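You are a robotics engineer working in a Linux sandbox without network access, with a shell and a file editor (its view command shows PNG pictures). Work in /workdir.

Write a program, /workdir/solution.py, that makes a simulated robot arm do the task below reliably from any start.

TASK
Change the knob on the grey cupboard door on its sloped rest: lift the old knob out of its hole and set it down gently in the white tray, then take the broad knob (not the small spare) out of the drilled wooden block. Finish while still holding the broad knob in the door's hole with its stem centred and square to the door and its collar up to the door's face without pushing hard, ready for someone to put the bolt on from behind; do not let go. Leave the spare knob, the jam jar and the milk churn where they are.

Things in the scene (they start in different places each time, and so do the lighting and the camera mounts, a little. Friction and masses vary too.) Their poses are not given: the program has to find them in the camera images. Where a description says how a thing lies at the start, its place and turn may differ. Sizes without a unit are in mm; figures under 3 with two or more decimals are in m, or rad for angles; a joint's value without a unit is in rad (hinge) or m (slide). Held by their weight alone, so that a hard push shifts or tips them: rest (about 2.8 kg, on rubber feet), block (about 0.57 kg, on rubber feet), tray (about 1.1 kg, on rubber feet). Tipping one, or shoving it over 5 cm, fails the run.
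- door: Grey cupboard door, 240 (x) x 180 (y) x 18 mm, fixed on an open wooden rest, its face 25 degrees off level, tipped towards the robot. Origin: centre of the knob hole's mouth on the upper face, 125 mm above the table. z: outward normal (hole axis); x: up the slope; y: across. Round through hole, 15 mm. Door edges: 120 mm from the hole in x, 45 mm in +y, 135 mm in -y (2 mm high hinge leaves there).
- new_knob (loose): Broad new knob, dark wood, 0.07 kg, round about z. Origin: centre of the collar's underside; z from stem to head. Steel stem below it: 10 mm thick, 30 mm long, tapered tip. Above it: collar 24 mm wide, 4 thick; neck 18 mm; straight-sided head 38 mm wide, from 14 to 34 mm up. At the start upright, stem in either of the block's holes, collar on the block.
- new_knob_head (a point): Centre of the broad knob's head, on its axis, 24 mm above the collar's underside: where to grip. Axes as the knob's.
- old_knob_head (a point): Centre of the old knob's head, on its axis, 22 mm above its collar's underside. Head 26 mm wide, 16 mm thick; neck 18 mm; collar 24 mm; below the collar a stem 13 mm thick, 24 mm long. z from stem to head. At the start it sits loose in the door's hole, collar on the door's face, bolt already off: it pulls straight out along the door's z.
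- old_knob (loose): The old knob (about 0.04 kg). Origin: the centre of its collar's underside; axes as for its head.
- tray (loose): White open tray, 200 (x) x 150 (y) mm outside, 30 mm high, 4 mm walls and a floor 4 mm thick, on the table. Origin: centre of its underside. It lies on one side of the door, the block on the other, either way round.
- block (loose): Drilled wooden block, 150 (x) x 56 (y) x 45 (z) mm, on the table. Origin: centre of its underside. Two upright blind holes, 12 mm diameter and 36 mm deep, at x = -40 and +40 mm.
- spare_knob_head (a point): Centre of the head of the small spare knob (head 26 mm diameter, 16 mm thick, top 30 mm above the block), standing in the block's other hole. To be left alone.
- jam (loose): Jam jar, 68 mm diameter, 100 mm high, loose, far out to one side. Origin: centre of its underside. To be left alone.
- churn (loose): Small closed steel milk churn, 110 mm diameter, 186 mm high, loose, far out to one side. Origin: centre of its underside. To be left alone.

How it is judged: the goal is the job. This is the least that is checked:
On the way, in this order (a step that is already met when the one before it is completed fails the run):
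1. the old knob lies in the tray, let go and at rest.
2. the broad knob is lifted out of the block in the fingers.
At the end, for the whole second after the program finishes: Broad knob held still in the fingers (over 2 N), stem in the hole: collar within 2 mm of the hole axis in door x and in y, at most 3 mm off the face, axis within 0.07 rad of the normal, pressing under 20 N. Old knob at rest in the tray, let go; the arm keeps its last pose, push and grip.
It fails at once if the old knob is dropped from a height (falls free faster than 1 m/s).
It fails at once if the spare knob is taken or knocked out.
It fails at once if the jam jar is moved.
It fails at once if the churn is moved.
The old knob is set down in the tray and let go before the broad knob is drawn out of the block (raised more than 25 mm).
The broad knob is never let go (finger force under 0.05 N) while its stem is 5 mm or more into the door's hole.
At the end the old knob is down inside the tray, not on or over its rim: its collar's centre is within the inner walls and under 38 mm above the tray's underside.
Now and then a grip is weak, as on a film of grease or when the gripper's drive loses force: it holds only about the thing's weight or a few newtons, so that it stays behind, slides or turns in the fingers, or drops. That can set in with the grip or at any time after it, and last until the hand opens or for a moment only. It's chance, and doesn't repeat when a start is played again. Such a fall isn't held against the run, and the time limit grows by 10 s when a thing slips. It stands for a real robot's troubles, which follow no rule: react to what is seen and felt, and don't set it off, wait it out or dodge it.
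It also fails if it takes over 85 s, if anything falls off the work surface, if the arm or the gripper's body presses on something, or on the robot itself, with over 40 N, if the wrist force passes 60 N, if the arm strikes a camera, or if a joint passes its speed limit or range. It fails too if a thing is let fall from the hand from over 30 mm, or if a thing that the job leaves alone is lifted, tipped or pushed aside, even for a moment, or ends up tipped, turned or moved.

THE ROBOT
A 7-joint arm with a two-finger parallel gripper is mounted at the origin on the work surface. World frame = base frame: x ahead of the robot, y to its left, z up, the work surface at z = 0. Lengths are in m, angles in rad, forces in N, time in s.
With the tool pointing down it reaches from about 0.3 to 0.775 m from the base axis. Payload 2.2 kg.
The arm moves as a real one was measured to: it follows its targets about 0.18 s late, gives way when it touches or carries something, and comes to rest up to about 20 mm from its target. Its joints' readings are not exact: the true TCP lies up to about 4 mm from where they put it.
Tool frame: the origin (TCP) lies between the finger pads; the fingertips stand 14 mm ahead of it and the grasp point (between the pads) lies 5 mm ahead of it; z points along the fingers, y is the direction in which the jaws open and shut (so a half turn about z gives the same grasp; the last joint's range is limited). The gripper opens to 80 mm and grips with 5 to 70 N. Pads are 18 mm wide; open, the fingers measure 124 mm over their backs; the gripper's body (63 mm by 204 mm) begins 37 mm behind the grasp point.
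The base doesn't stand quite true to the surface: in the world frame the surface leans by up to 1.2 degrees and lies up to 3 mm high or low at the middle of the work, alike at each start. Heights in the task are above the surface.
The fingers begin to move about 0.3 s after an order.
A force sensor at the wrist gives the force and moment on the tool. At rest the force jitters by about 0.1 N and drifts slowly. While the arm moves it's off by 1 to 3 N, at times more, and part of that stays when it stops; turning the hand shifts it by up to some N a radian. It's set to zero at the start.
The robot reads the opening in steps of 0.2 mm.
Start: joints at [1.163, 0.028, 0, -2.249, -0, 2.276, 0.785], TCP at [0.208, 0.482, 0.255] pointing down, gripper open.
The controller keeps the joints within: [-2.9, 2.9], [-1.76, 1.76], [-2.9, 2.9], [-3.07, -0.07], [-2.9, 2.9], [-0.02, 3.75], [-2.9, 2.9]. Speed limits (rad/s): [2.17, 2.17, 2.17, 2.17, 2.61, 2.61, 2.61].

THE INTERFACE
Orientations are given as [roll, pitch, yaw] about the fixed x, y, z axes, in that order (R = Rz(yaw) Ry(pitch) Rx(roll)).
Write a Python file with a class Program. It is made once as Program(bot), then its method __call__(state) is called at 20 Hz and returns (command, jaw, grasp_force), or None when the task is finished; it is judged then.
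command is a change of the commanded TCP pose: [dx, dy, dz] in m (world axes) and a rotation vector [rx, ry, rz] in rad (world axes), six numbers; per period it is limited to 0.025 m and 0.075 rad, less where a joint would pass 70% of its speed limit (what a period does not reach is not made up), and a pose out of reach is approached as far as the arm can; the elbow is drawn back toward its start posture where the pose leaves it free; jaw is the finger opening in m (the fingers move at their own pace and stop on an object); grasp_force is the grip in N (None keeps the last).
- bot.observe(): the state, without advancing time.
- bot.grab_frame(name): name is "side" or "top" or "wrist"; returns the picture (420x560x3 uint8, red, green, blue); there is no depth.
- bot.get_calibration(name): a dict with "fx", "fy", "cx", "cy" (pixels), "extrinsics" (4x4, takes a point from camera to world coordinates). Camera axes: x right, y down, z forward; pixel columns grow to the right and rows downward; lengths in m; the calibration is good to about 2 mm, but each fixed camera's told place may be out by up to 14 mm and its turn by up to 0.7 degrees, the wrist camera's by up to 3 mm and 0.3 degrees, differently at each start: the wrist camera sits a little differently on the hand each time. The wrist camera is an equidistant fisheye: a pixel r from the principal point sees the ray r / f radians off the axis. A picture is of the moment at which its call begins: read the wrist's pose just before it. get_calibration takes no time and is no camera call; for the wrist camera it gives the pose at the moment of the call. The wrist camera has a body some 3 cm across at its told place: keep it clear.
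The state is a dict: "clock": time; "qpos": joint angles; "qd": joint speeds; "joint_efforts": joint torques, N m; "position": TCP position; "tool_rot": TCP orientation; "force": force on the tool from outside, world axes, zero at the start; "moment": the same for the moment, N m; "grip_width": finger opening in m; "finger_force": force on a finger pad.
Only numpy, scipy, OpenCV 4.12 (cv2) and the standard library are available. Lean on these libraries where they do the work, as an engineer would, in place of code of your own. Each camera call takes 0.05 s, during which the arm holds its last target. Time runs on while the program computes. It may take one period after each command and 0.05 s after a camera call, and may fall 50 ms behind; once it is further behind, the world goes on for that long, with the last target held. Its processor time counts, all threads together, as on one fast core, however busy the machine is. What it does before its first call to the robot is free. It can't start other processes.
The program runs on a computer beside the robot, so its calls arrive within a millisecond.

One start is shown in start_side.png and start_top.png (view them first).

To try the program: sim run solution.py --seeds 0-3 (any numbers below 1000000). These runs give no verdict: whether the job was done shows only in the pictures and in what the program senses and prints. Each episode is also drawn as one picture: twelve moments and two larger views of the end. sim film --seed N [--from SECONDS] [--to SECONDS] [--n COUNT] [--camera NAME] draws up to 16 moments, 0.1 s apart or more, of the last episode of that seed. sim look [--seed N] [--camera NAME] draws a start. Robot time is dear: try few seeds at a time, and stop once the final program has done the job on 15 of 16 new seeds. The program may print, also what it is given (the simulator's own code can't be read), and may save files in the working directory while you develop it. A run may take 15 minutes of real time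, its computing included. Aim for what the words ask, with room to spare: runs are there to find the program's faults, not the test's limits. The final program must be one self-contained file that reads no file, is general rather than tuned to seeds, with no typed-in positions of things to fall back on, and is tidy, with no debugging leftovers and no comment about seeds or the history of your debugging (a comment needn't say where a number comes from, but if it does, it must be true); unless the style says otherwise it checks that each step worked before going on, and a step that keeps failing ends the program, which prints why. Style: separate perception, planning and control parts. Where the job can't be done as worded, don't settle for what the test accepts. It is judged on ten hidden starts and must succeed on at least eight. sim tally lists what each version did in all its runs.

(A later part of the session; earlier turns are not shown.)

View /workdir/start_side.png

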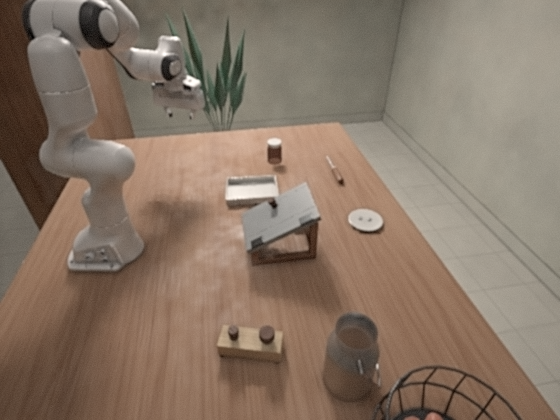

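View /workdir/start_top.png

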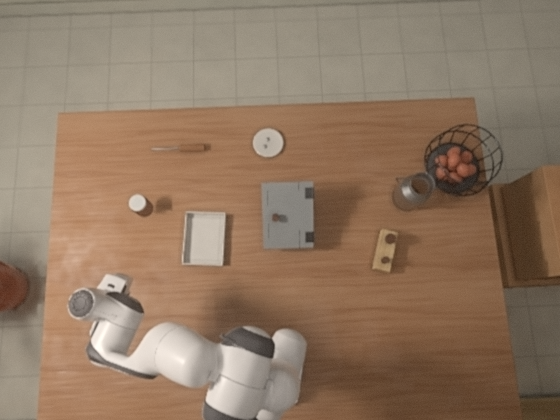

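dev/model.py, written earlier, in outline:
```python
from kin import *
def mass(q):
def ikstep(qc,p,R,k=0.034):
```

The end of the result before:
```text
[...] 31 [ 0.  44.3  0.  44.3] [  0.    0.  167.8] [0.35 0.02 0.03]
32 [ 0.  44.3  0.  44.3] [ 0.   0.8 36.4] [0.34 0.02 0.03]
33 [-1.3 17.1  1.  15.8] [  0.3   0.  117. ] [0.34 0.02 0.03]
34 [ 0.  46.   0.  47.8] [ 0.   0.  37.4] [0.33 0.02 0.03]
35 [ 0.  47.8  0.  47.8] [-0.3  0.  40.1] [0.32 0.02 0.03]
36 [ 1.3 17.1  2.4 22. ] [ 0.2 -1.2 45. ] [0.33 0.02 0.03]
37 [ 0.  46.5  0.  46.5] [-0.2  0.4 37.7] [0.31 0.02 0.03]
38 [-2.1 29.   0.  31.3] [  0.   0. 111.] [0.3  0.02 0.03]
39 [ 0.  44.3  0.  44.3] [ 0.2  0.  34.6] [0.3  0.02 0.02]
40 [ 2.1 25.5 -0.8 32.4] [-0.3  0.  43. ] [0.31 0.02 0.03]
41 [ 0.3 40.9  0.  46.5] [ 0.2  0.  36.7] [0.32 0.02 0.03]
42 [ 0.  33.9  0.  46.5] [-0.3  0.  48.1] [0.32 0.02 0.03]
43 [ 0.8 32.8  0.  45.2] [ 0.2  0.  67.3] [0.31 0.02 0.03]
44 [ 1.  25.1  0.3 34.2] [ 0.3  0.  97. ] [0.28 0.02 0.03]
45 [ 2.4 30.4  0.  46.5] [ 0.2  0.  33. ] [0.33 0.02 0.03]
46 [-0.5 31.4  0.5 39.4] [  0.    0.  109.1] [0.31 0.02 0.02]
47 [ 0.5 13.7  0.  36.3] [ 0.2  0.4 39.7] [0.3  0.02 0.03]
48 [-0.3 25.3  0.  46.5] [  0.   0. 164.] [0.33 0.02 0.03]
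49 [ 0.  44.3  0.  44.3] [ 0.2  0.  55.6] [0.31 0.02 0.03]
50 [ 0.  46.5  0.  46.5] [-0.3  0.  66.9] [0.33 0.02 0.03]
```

```bash
cd /workdir; sim run dev/logged.py --seeds 1; cat > dev/pics.py <<'E'
import pickle,glob,sys,cv2,numpy as np
f=sorted(glob.glob('data/run_*'))[int(sys.argv[1])];d=pickle.load(open(f,'rb'));P=d['pics']
if len(sys.argv)>2: P=[p for p in P if float(sys.argv[2])<=p[1]['clock']<=float(sys.argv[3])]
else: P=P[2:]
if len(P)>24: P=[P[int(i)] for i in np.linspace(0,len(P)-1,24)]
I=[cv2.putText(p[3][...,::-1].copy(),'%.1f'%p[1]['clock'],(5,30),0,1,(0,255,0),2) for p in P];I+=[I[0]*0]*(-len(I)%4)
m=np.vstack([np.hstack(I[i:i+4]) for i in range(0,len(I),4)]);cv2.imwrite('ma.png',cv2.resize(m,None,fx=.8,fy=.8,interpolation=cv2.INTER_AREA))
E
python3 dev/pics.py -1
```

View /workdir/ma.png

```text
seed 1: ran (40.38 s, 0.28 s of it while the program computed)
  peaks (forces smoothed over 0.04 s; joint_speed as a share of its limit): {'wrist_N': 4.36, 'joint_speed': 0.7}
  printed:
    /workdir/data/run_075240_40136.pkl
    0.0 True [ 82.69  -2.14 -77.94] [ 0.56  2.43 -0.14]
    3.2 door 0.9770992366412213 [ 17.14 -23.4   -2.99]
    5.3 door 0.9195402298850575 [ 1.08  0.84 -0.28]
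    5.3 knob 0.52 [-0.93  0.11 -0.11]
    7.6 at grip [-4.38 -0.8  -1.01]
    8.4 gripped 0.025196999999999997 40.0000610249117 [-4.26 -0.85 -0.84]
    10.8 out 0.025196999999999997 39.999838401563466 [-4.3  -0.62 -1.42]
    12.8 tray 0.9145299145299145 [ 0.5  -0.36 -3.94 -0.03  0.57 -5.48]
    16.0 touch True -0.020696332149218455
    20.6 block 1.0 [ -7.07  -9.23   0.6   -0.08   0.11 -87.46]
    20.6 yaw -0.785398165025225 0.03546082167354143
    23.7 block 0.75 [ 7.44  4.3  -1.77 -0.07  0.26 -3.96]
    23.7 knob 0.4606741573033708 [-5.33 -0.32 -0.23]
    25.8 at grip [-5.82  2.5   0.13]
    26.6 gripped 0.037228 39.961597099900246 [-5.87  2.43  0.3 ]
    29.2 out 0.037228 39.966497998684645 [-5.92  2.72 -0.82]
    32.2 door 0.8673469387755102 [0.02 0.08 0.06]
    36.2 False [-1.66  0.92 33.79] [-4.6  -0.87 -1.67]
    36.7 False [-0.41  0.79 24.57] [-4.25 -0.97 -1.28]
    37.2 False [ 0.01  0.24 14.17] [-4.08 -0.59 -1.43]
    38.0 True [ 0.38 -0.05 -0.86] [-6.48  0.21  2.66]
    39.0 [ 1.12 -0.46 -0.82] [-5.37 -0.82  1.44]
seed 1 drawn, picture: /workdir/pics/film_3_1.png
1 run
```

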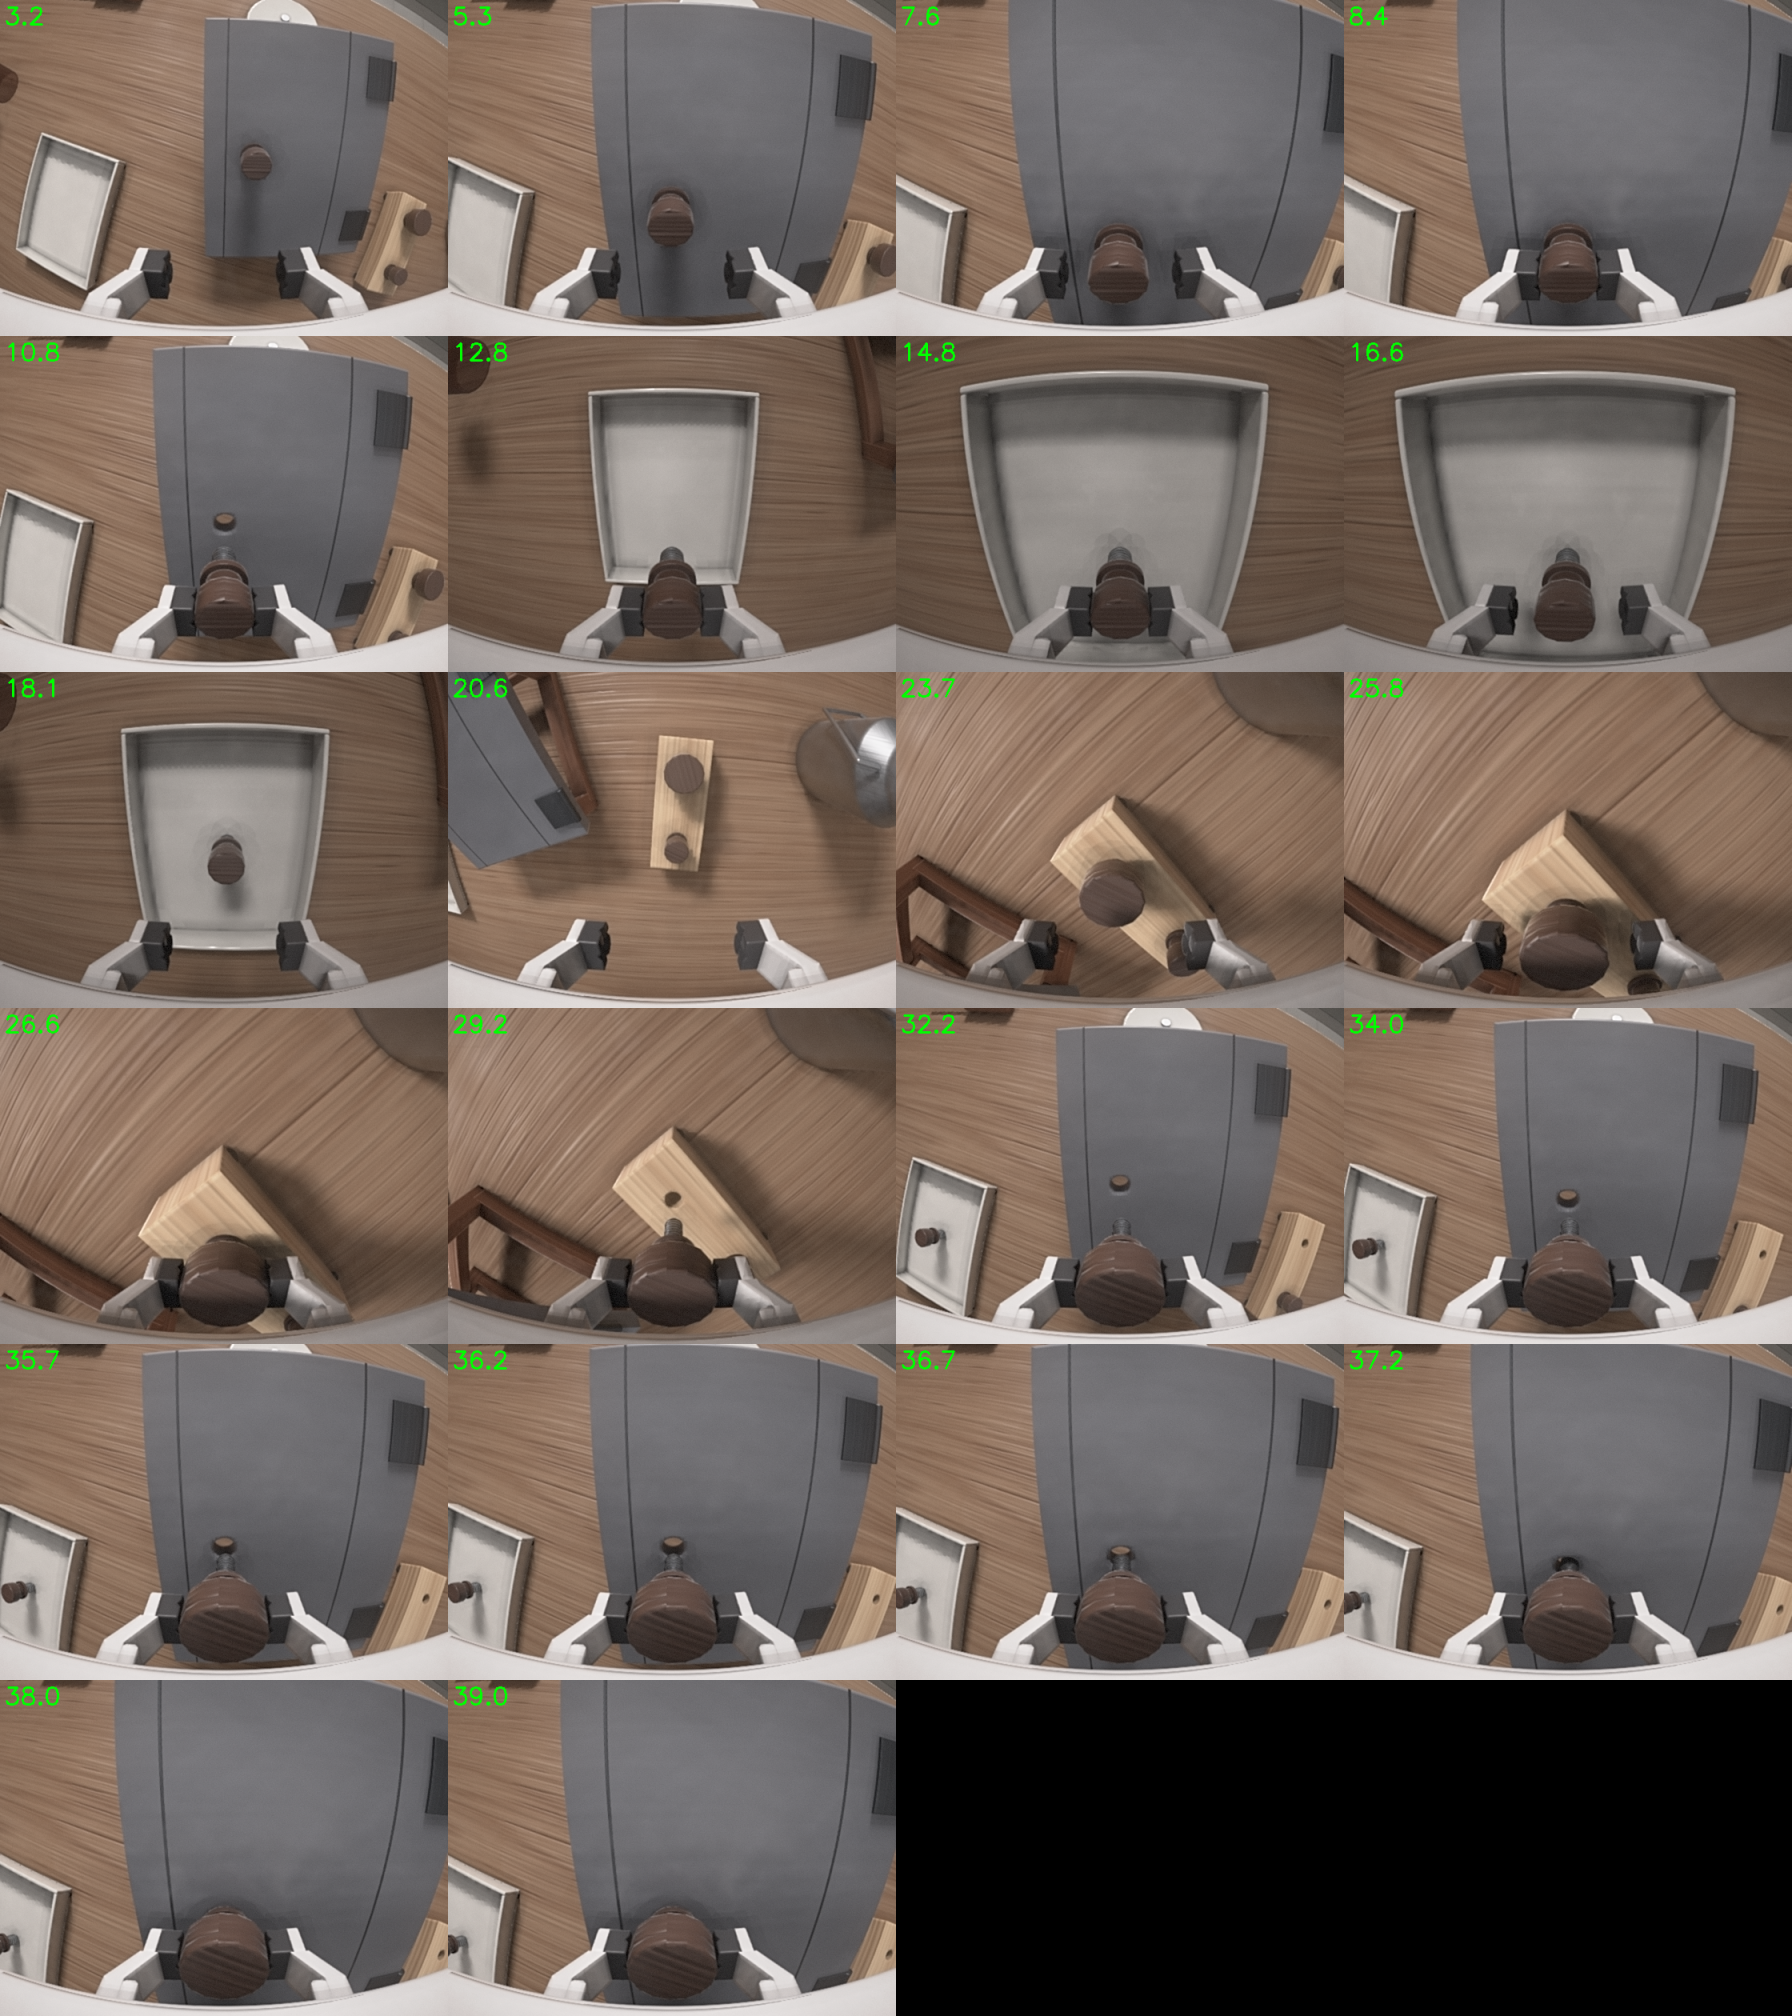

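```bash
cd /workdir; cat > dev/lib.py <<'E'
import pickle,glob,time,sys
exec(open('solution.py').read())
np.set_printoptions(precision=2,suppress=True,linewidth=200)
def load(i): return pickle.load(open(sorted(glob.glob('data/run_*'))[i] if isinstance(i,int) else i,'rb'))
def view(d,t):
    p=min((p for p in d['pics'] if p[0]=='wrist'),key=lambda p:abs(p[1]['clock']-t));T=tool_pose(p[1]);return View(p[3],p[2],T@d['mount'],T,p[1]['grip_width'])
def draw(v,items=(),k=3,box=None,gain=1.3):
    im=cv2.resize(np.clip(v.rgb[...,::-1]*gain,0,255).astype(np.uint8),None,fx=k,fy=k,interpolation=cv2.INTER_CUBIC)
    for pose,e in items:
        if callable(e): e=e(apply(inv(pose),v.camera[:3,3]))
        for u in v.project(apply(pose,e[:,0])): cv2.circle(im,tuple(np.round((u+.5)*k-.5).astype(int).tolist()),1,(0,255,0),-1)
    return im if box is None else im[box[1]*k:box[3]*k,box[0]*k:box[2]*k]
def plot(d,t0=0,t1=99,f='mb.png'):
    L=[l for l in d['log'] if t0<=l[0]['clock']<=t1];t=np.array([l[0]['clock'] for l in L]);X=(t-t[0])/(t[-1]-t[0])*1900
    E=np.array([difference(tool_pose(l[0]),l[3]) for l in L]);Rm=np.array([l[2][:3,:3] for l in L])
    rows=[('err tool mm x10',np.einsum('nij,ni->nj',Rm,E[:,:3])*1e4),('rot mrad x4',E[:,3:]*4e3),('force x8',np.array([l[0]['force'] for l in L])*8),('z,width,squeeze',np.array([[l[0]['position'][2]*600-90,l[0]['grip_width']*1e3,l[0]['finger_force']*2] for l in L])),('qd x60',np.array([l[0]['qd'] for l in L])*60)]
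    im=np.full((200*len(rows),1900,3),255,np.uint8)
    for i,(n,Y) in enumerate(rows):
        y0=i*200+100
        for dy in(-20,0,20): cv2.line(im,(0,y0+dy),(1900,y0+dy),(210,210,210))
        cv2.putText(im,n,(5,y0-80),0,.5,0)
        for j in range(Y.shape[1]): cv2.polylines(im,[np.c_[X,y0-np.clip(Y[:,j],-99,99)].astype(np.int32)],False,[(0,0,255),(0,160,0),(255,0,0),(0,0,0),(200,0,200),(0,200,200),(200,200,0)][j])
    for s in range(int(t[0])+1,int(t[-1])+1): cv2.putText(im,str(s),(int((s-t[0])/(t[-1]-t[0])*1900),205),0,.4,0)
    cv2.imwrite(f,im)
E
python3 -c "
exec(open('dev/lib.py').read());d=load(-1);plot(d)
cv2.imwrite('ma.png',np.vstack([np.hstack([draw(view(d,t),k=4,box=(205,195,355,410),gain=1.7) for t in ts]) for ts in ((10.8,29.2,32.2),(35.7,37.2,39))]))"
```

View /workdir/ma.png

View /workdir/mb.png

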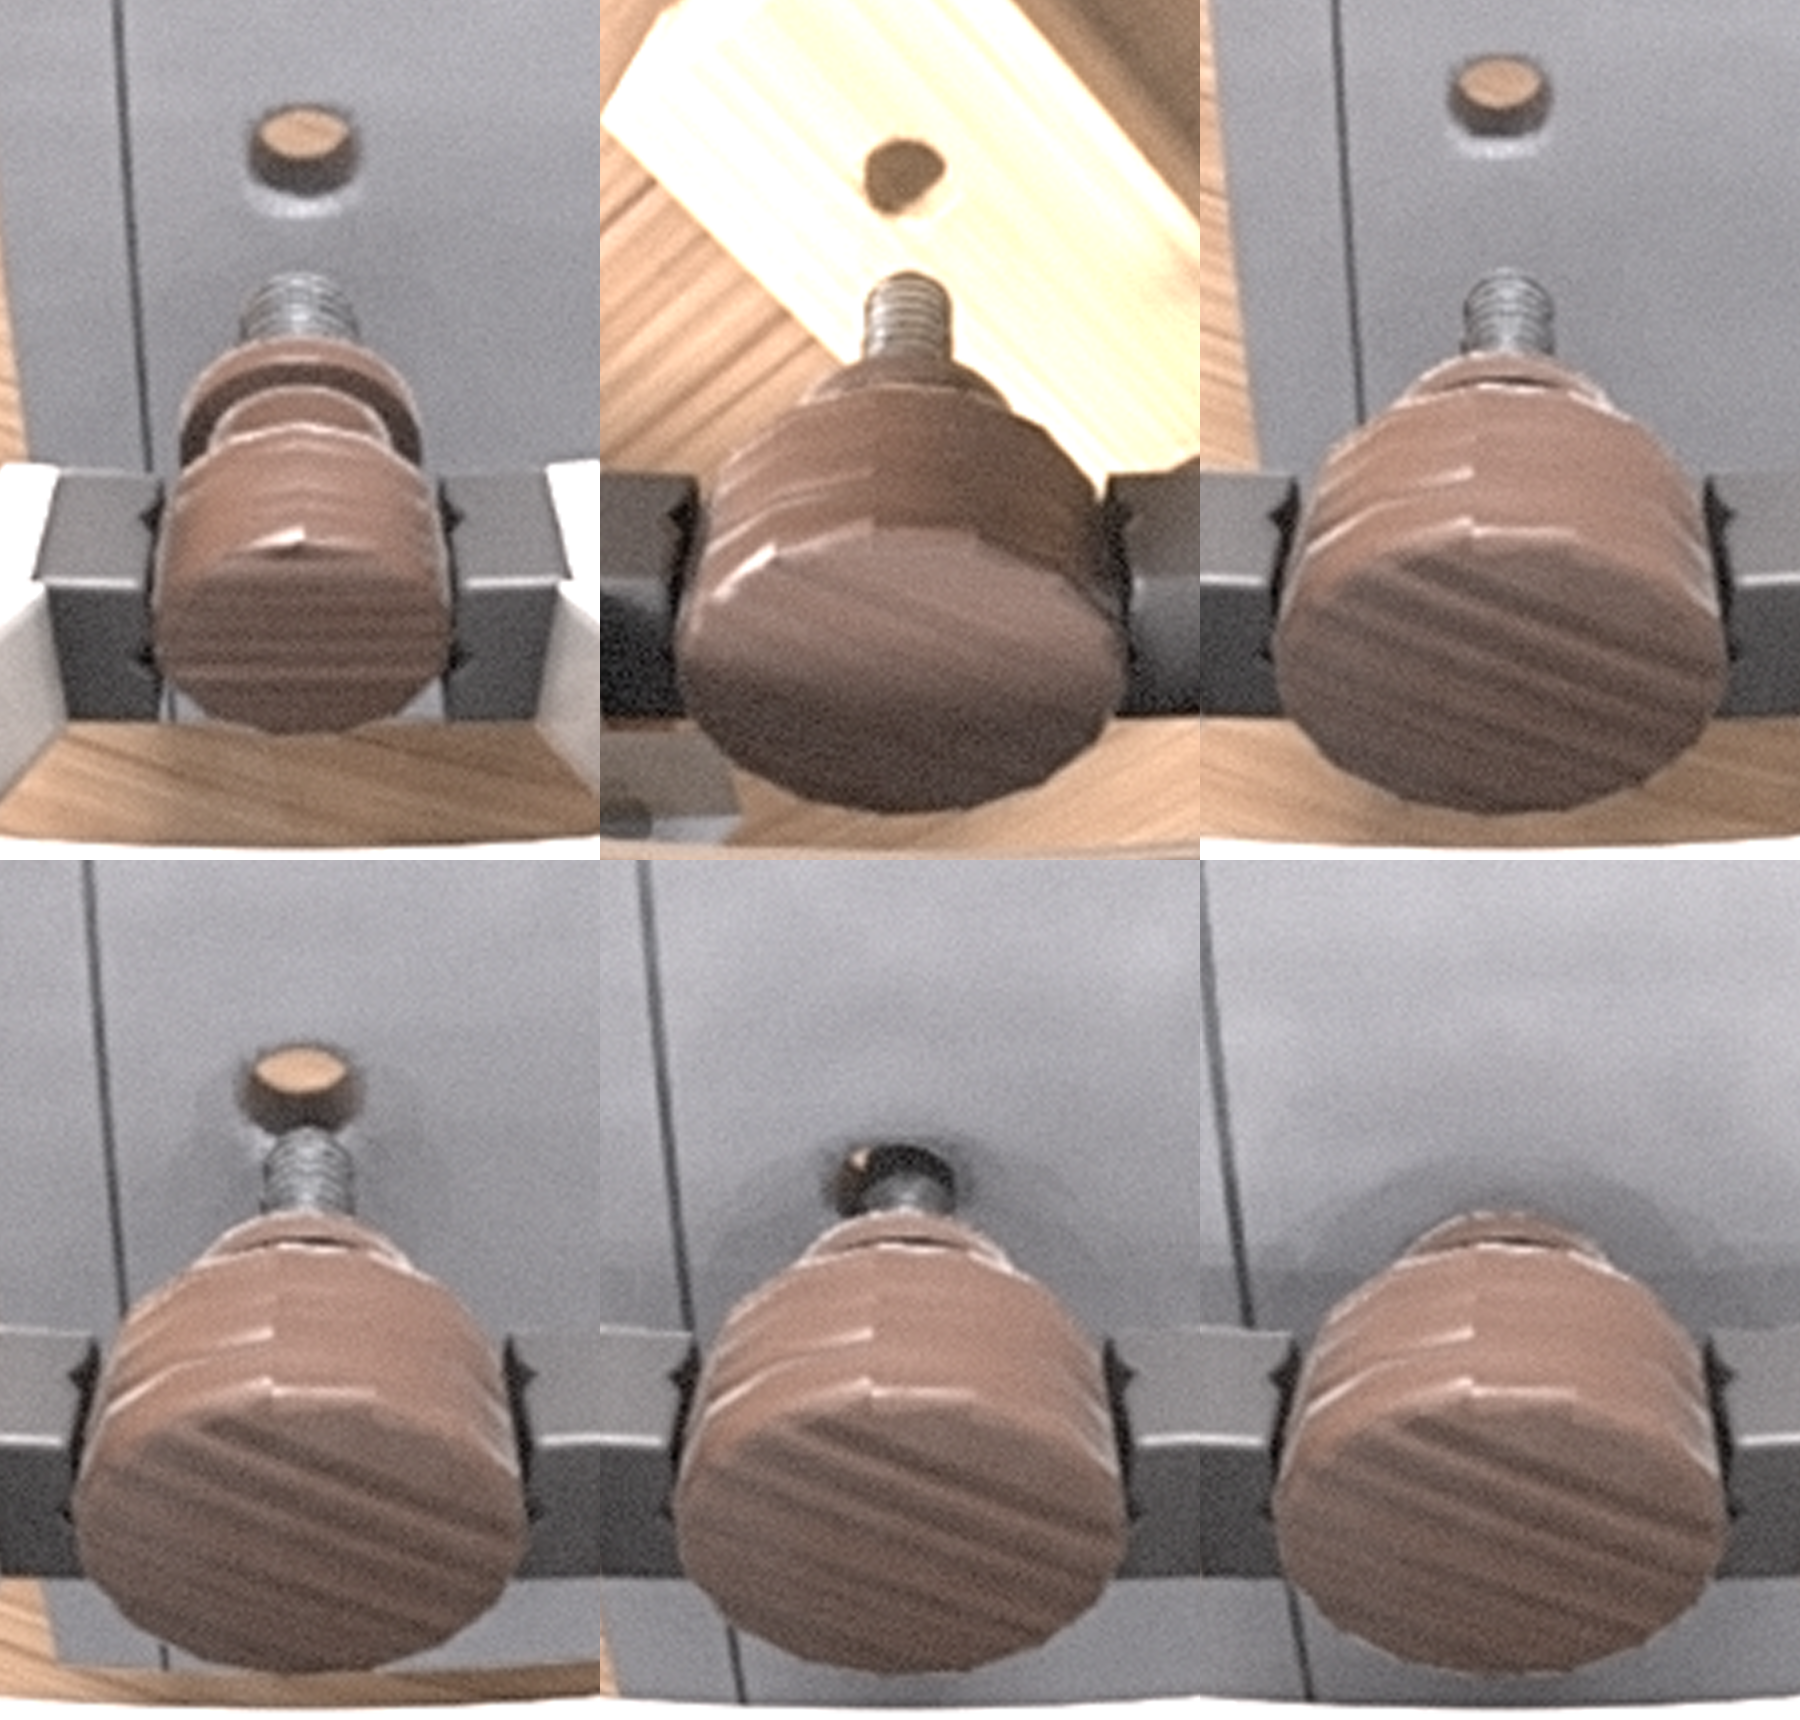

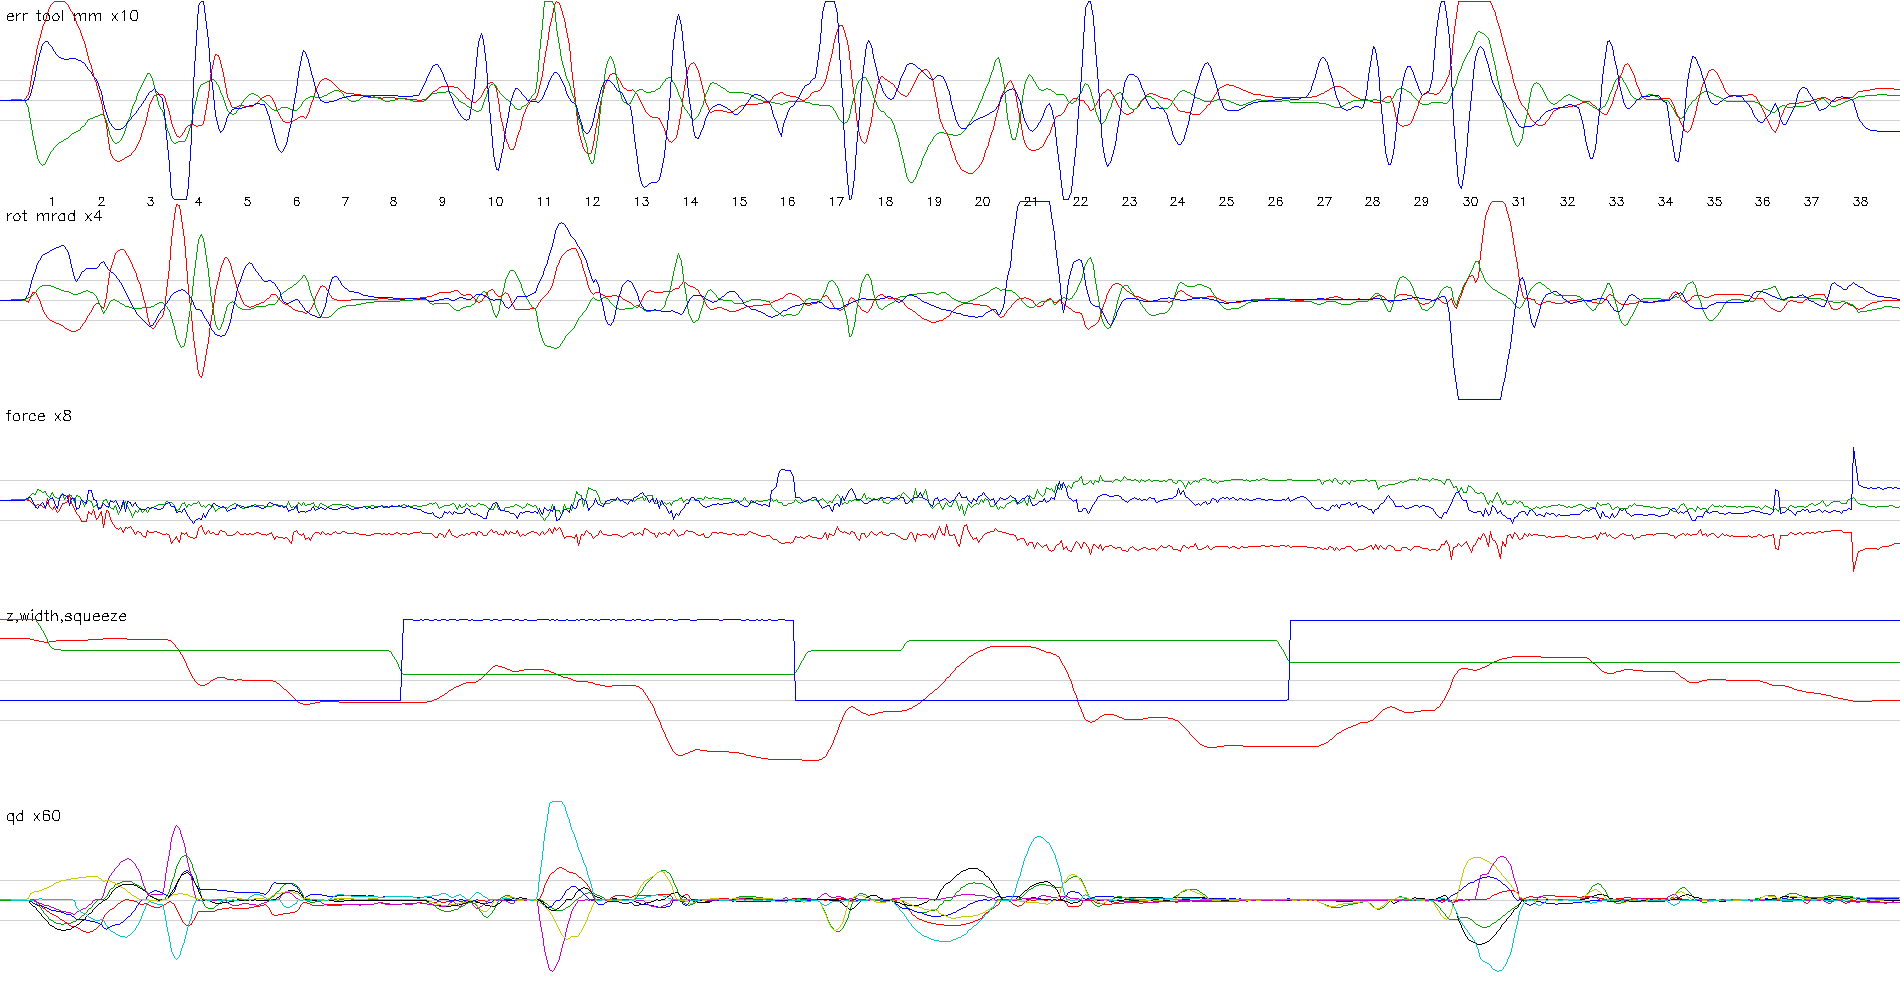

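```bash
cd /workdir; cat > dev/ident4.py <<'E'
import os; os.environ['OPENBLAS_NUM_THREADS']='1'
import sys; sys.path.insert(0,'dev')
from model import *; import pickle,functools,glob
from scipy.optimize import least_squares
from multiprocessing import Pool
np.set_printoptions(precision=3,suppress=True,linewidth=200)
logs=[pickle.load(open('data/probe1.pkl','rb'))[0],pickle.load(open(sorted(glob.glob('data/run_*'))[0],'rb'))['log']]
VM=.7*.05*np.array([2.17]*4+[2.61]*3);dt=.025
@functools.lru_cache(16)
def cmd(i,k):
    qc=q0.copy();QC=[]
    for l in logs[i]:
        c=l[1];T,_=fk(qc,L);n=ikstep(qc,T[:3,3]+c[:3],Rot.from_rotvec(c[3:])*Rot.from_matrix(T[:3,:3]),k);qc=qc+(n-qc)/max(1,abs((n-qc)/VM).max());QC.append(qc)
    return np.array(QC)
S=[]
for i,log in enumerate(logs):
    t=np.array([l[0]['clock'] for l in log]);Q=np.array([l[0]['qpos'] for l in log]);tt=np.arange(t[1],t[-1] if i==0 else 36,dt);QI=np.array([np.interp(tt,t,Q[:,j]) for j in range(7)]).T
    S.append((t,tt,QI,[fk(q,L)[1] for q in QI],[mass(q) for q in QI]))
def res(x,full=False):
    E=[]
    for i,(t,tt,QI,JJ,MM) in enumerate(S):
        QC=cmd(i,float(np.exp(x[27])));C=np.array([np.interp(tt+dt/2-np.exp(x[26]),t,QC[:,j]) for j in range(7)]).T
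        q=QI[0].copy();v=np.zeros(7)
        for k in range(len(tt)):
            e=JJ[k]@(q-QI[k]);E.append(e*(0 if i==1 and 11<tt[k]<13 else 1))
            q,v=step(x,q,v,C[k],JJ[k],MM[k]*np.exp(x[35]),dt)
    E=np.array(E)[::2]*[1e3,1e3,1e3,200,200,200]
    return E if full else np.r_[E.ravel(),(x-X1)*5]
X1=np.r_[X0,0]
if __name__=='__main__':
    pool=Pool(4)
    def jac(x):
        R=pool.map(res,[x]+[x+0.02*e for e in np.eye(len(x))]);return (np.array(R[1:])-R[0]).T/0.02
    x=np.r_[np.load('data/armx.npy'),0];print(np.sqrt((res(x,True)**2).mean(0)))
    r=least_squares(res,x,jac,max_nfev=20,loss='soft_l1');print(np.exp(r.x),r.x[28:]);E=res(r.x,True);print(np.sqrt((E**2).mean(0)),np.median(abs(E),0));np.save('data/armx2.npy',r.x);print(E[480::20].round(1))
E
time python3 dev/ident4.py
```

```text
[0.971 1.13  0.874 0.367 0.467 0.349]
[ 60.659  34.379 134.199  12.978  39.197  53.81    7.547   5.248   6.033   8.942   3.128   3.408   4.623   0.703   0.811   1.019   1.295   0.901   0.897   1.104   0.359 358.063   9.998  29.928
   1.222   0.025   0.127   0.032   2.415   2.612   0.565   0.591   0.713   4.056   1.704   0.931] [ 0.882  0.96  -0.571 -0.525 -0.338  1.4    0.533 -0.072]
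[0.797 0.593 0.779 0.325 0.435 0.266] [0.387 0.379 0.378 0.187 0.392 0.15 ]
[[-0.7  0.6  0.3 -1.  -0.5  0.5]
 [-0.8 -0.6  0.7  0.4  0.4 -0.1]
 [ 1.4 -0.3  1.3 -0.2 -0.3 -0.1]
 [-0.5 -1.8 -1.9 -0.4  0.6 -0.3]
 [-0.  -0.9 -0.1 -0.1  0.2 -0.2]
 [-0.3 -0.2 -0.2  0.1 -0.2 -0.4]
 [-0.4 -0.4 -0.2  0.   0.4  0. ]
 [-0.2 -0.4 -0.2  0.2  0.5 -0. ]
 [-0.8 -0.7  0.4 -0.2  0.5 -0.1]
 [-0.7 -0.8  0.7 -0.1  0.8 -0.1]
 [ 0.5  0.7  1.  -0.1 -0.2 -0. ]
 [-0.  -0.   0.  -0.  -0.  -0. ]
 [-0.   0.   0.  -0.  -0.   0. ]
 [-0.9 -0.4  2.  -1.   0.1  0.3]
 [-0.8  0.6  0.5 -0.3 -0.4  0.4]
 [-1.8  0.1 -1.9 -0.5  0.3  0.4]
 [-1.9 -0.4  0.9 -1.   1.   0.3]
 [-1.1 -0.1  0.2 -0.3  0.2  0.3]
 [-2.1  0.1 -0.3 -0.6  0.6  0.4]
 [-0.7 -0.1  0.6 -0.3  0.  -0. ]
 [ 0.1  0.6 -0.7 -0.1  0.4  0.6]
 [ 2.4  1.5 -0.5 -0.5 -0.4  0.2]
 [ 0.6 -0.1 -1.1  0.1  0.1  0.1]
 [ 0.2  0.2 -0.8  0.3  0.6  0.1]
 [ 0.   0.7 -0.7  0.5  0.7  0.3]
 [ 0.4  0.6 -0.5  0.3  0.5  0.3]
 [ 0.2  0.4 -0.7  0.3  0.5  0.3]
 [ 0.2  0.6 -0.1  0.1  0.1  0.2]
 [ 0.8  0.2  0.6  0.1  0.1  0.2]
 [ 2.1  0.3 -0.9  0.3 -0.8 -0.5]
 [ 0.4 -0.8  1.1 -0.2  0.6  0.1]
 [ 1.4 -0.3  1.7 -0.2 -0.6 -0.4]
 [ 1.  -0.2  2.  -0.2 -0.4 -0.3]
 [ 0.1  0.   1.1 -0.  -0.1 -0.3]
 [ 0.3 -0.1  1.5 -0.1 -0.1 -0.2]
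 [-0.2 -1.   0.9 -0.4  0.1 -0.3]]

real	0m46.568s
user	1m56.165s
sys	0m0.210s
```

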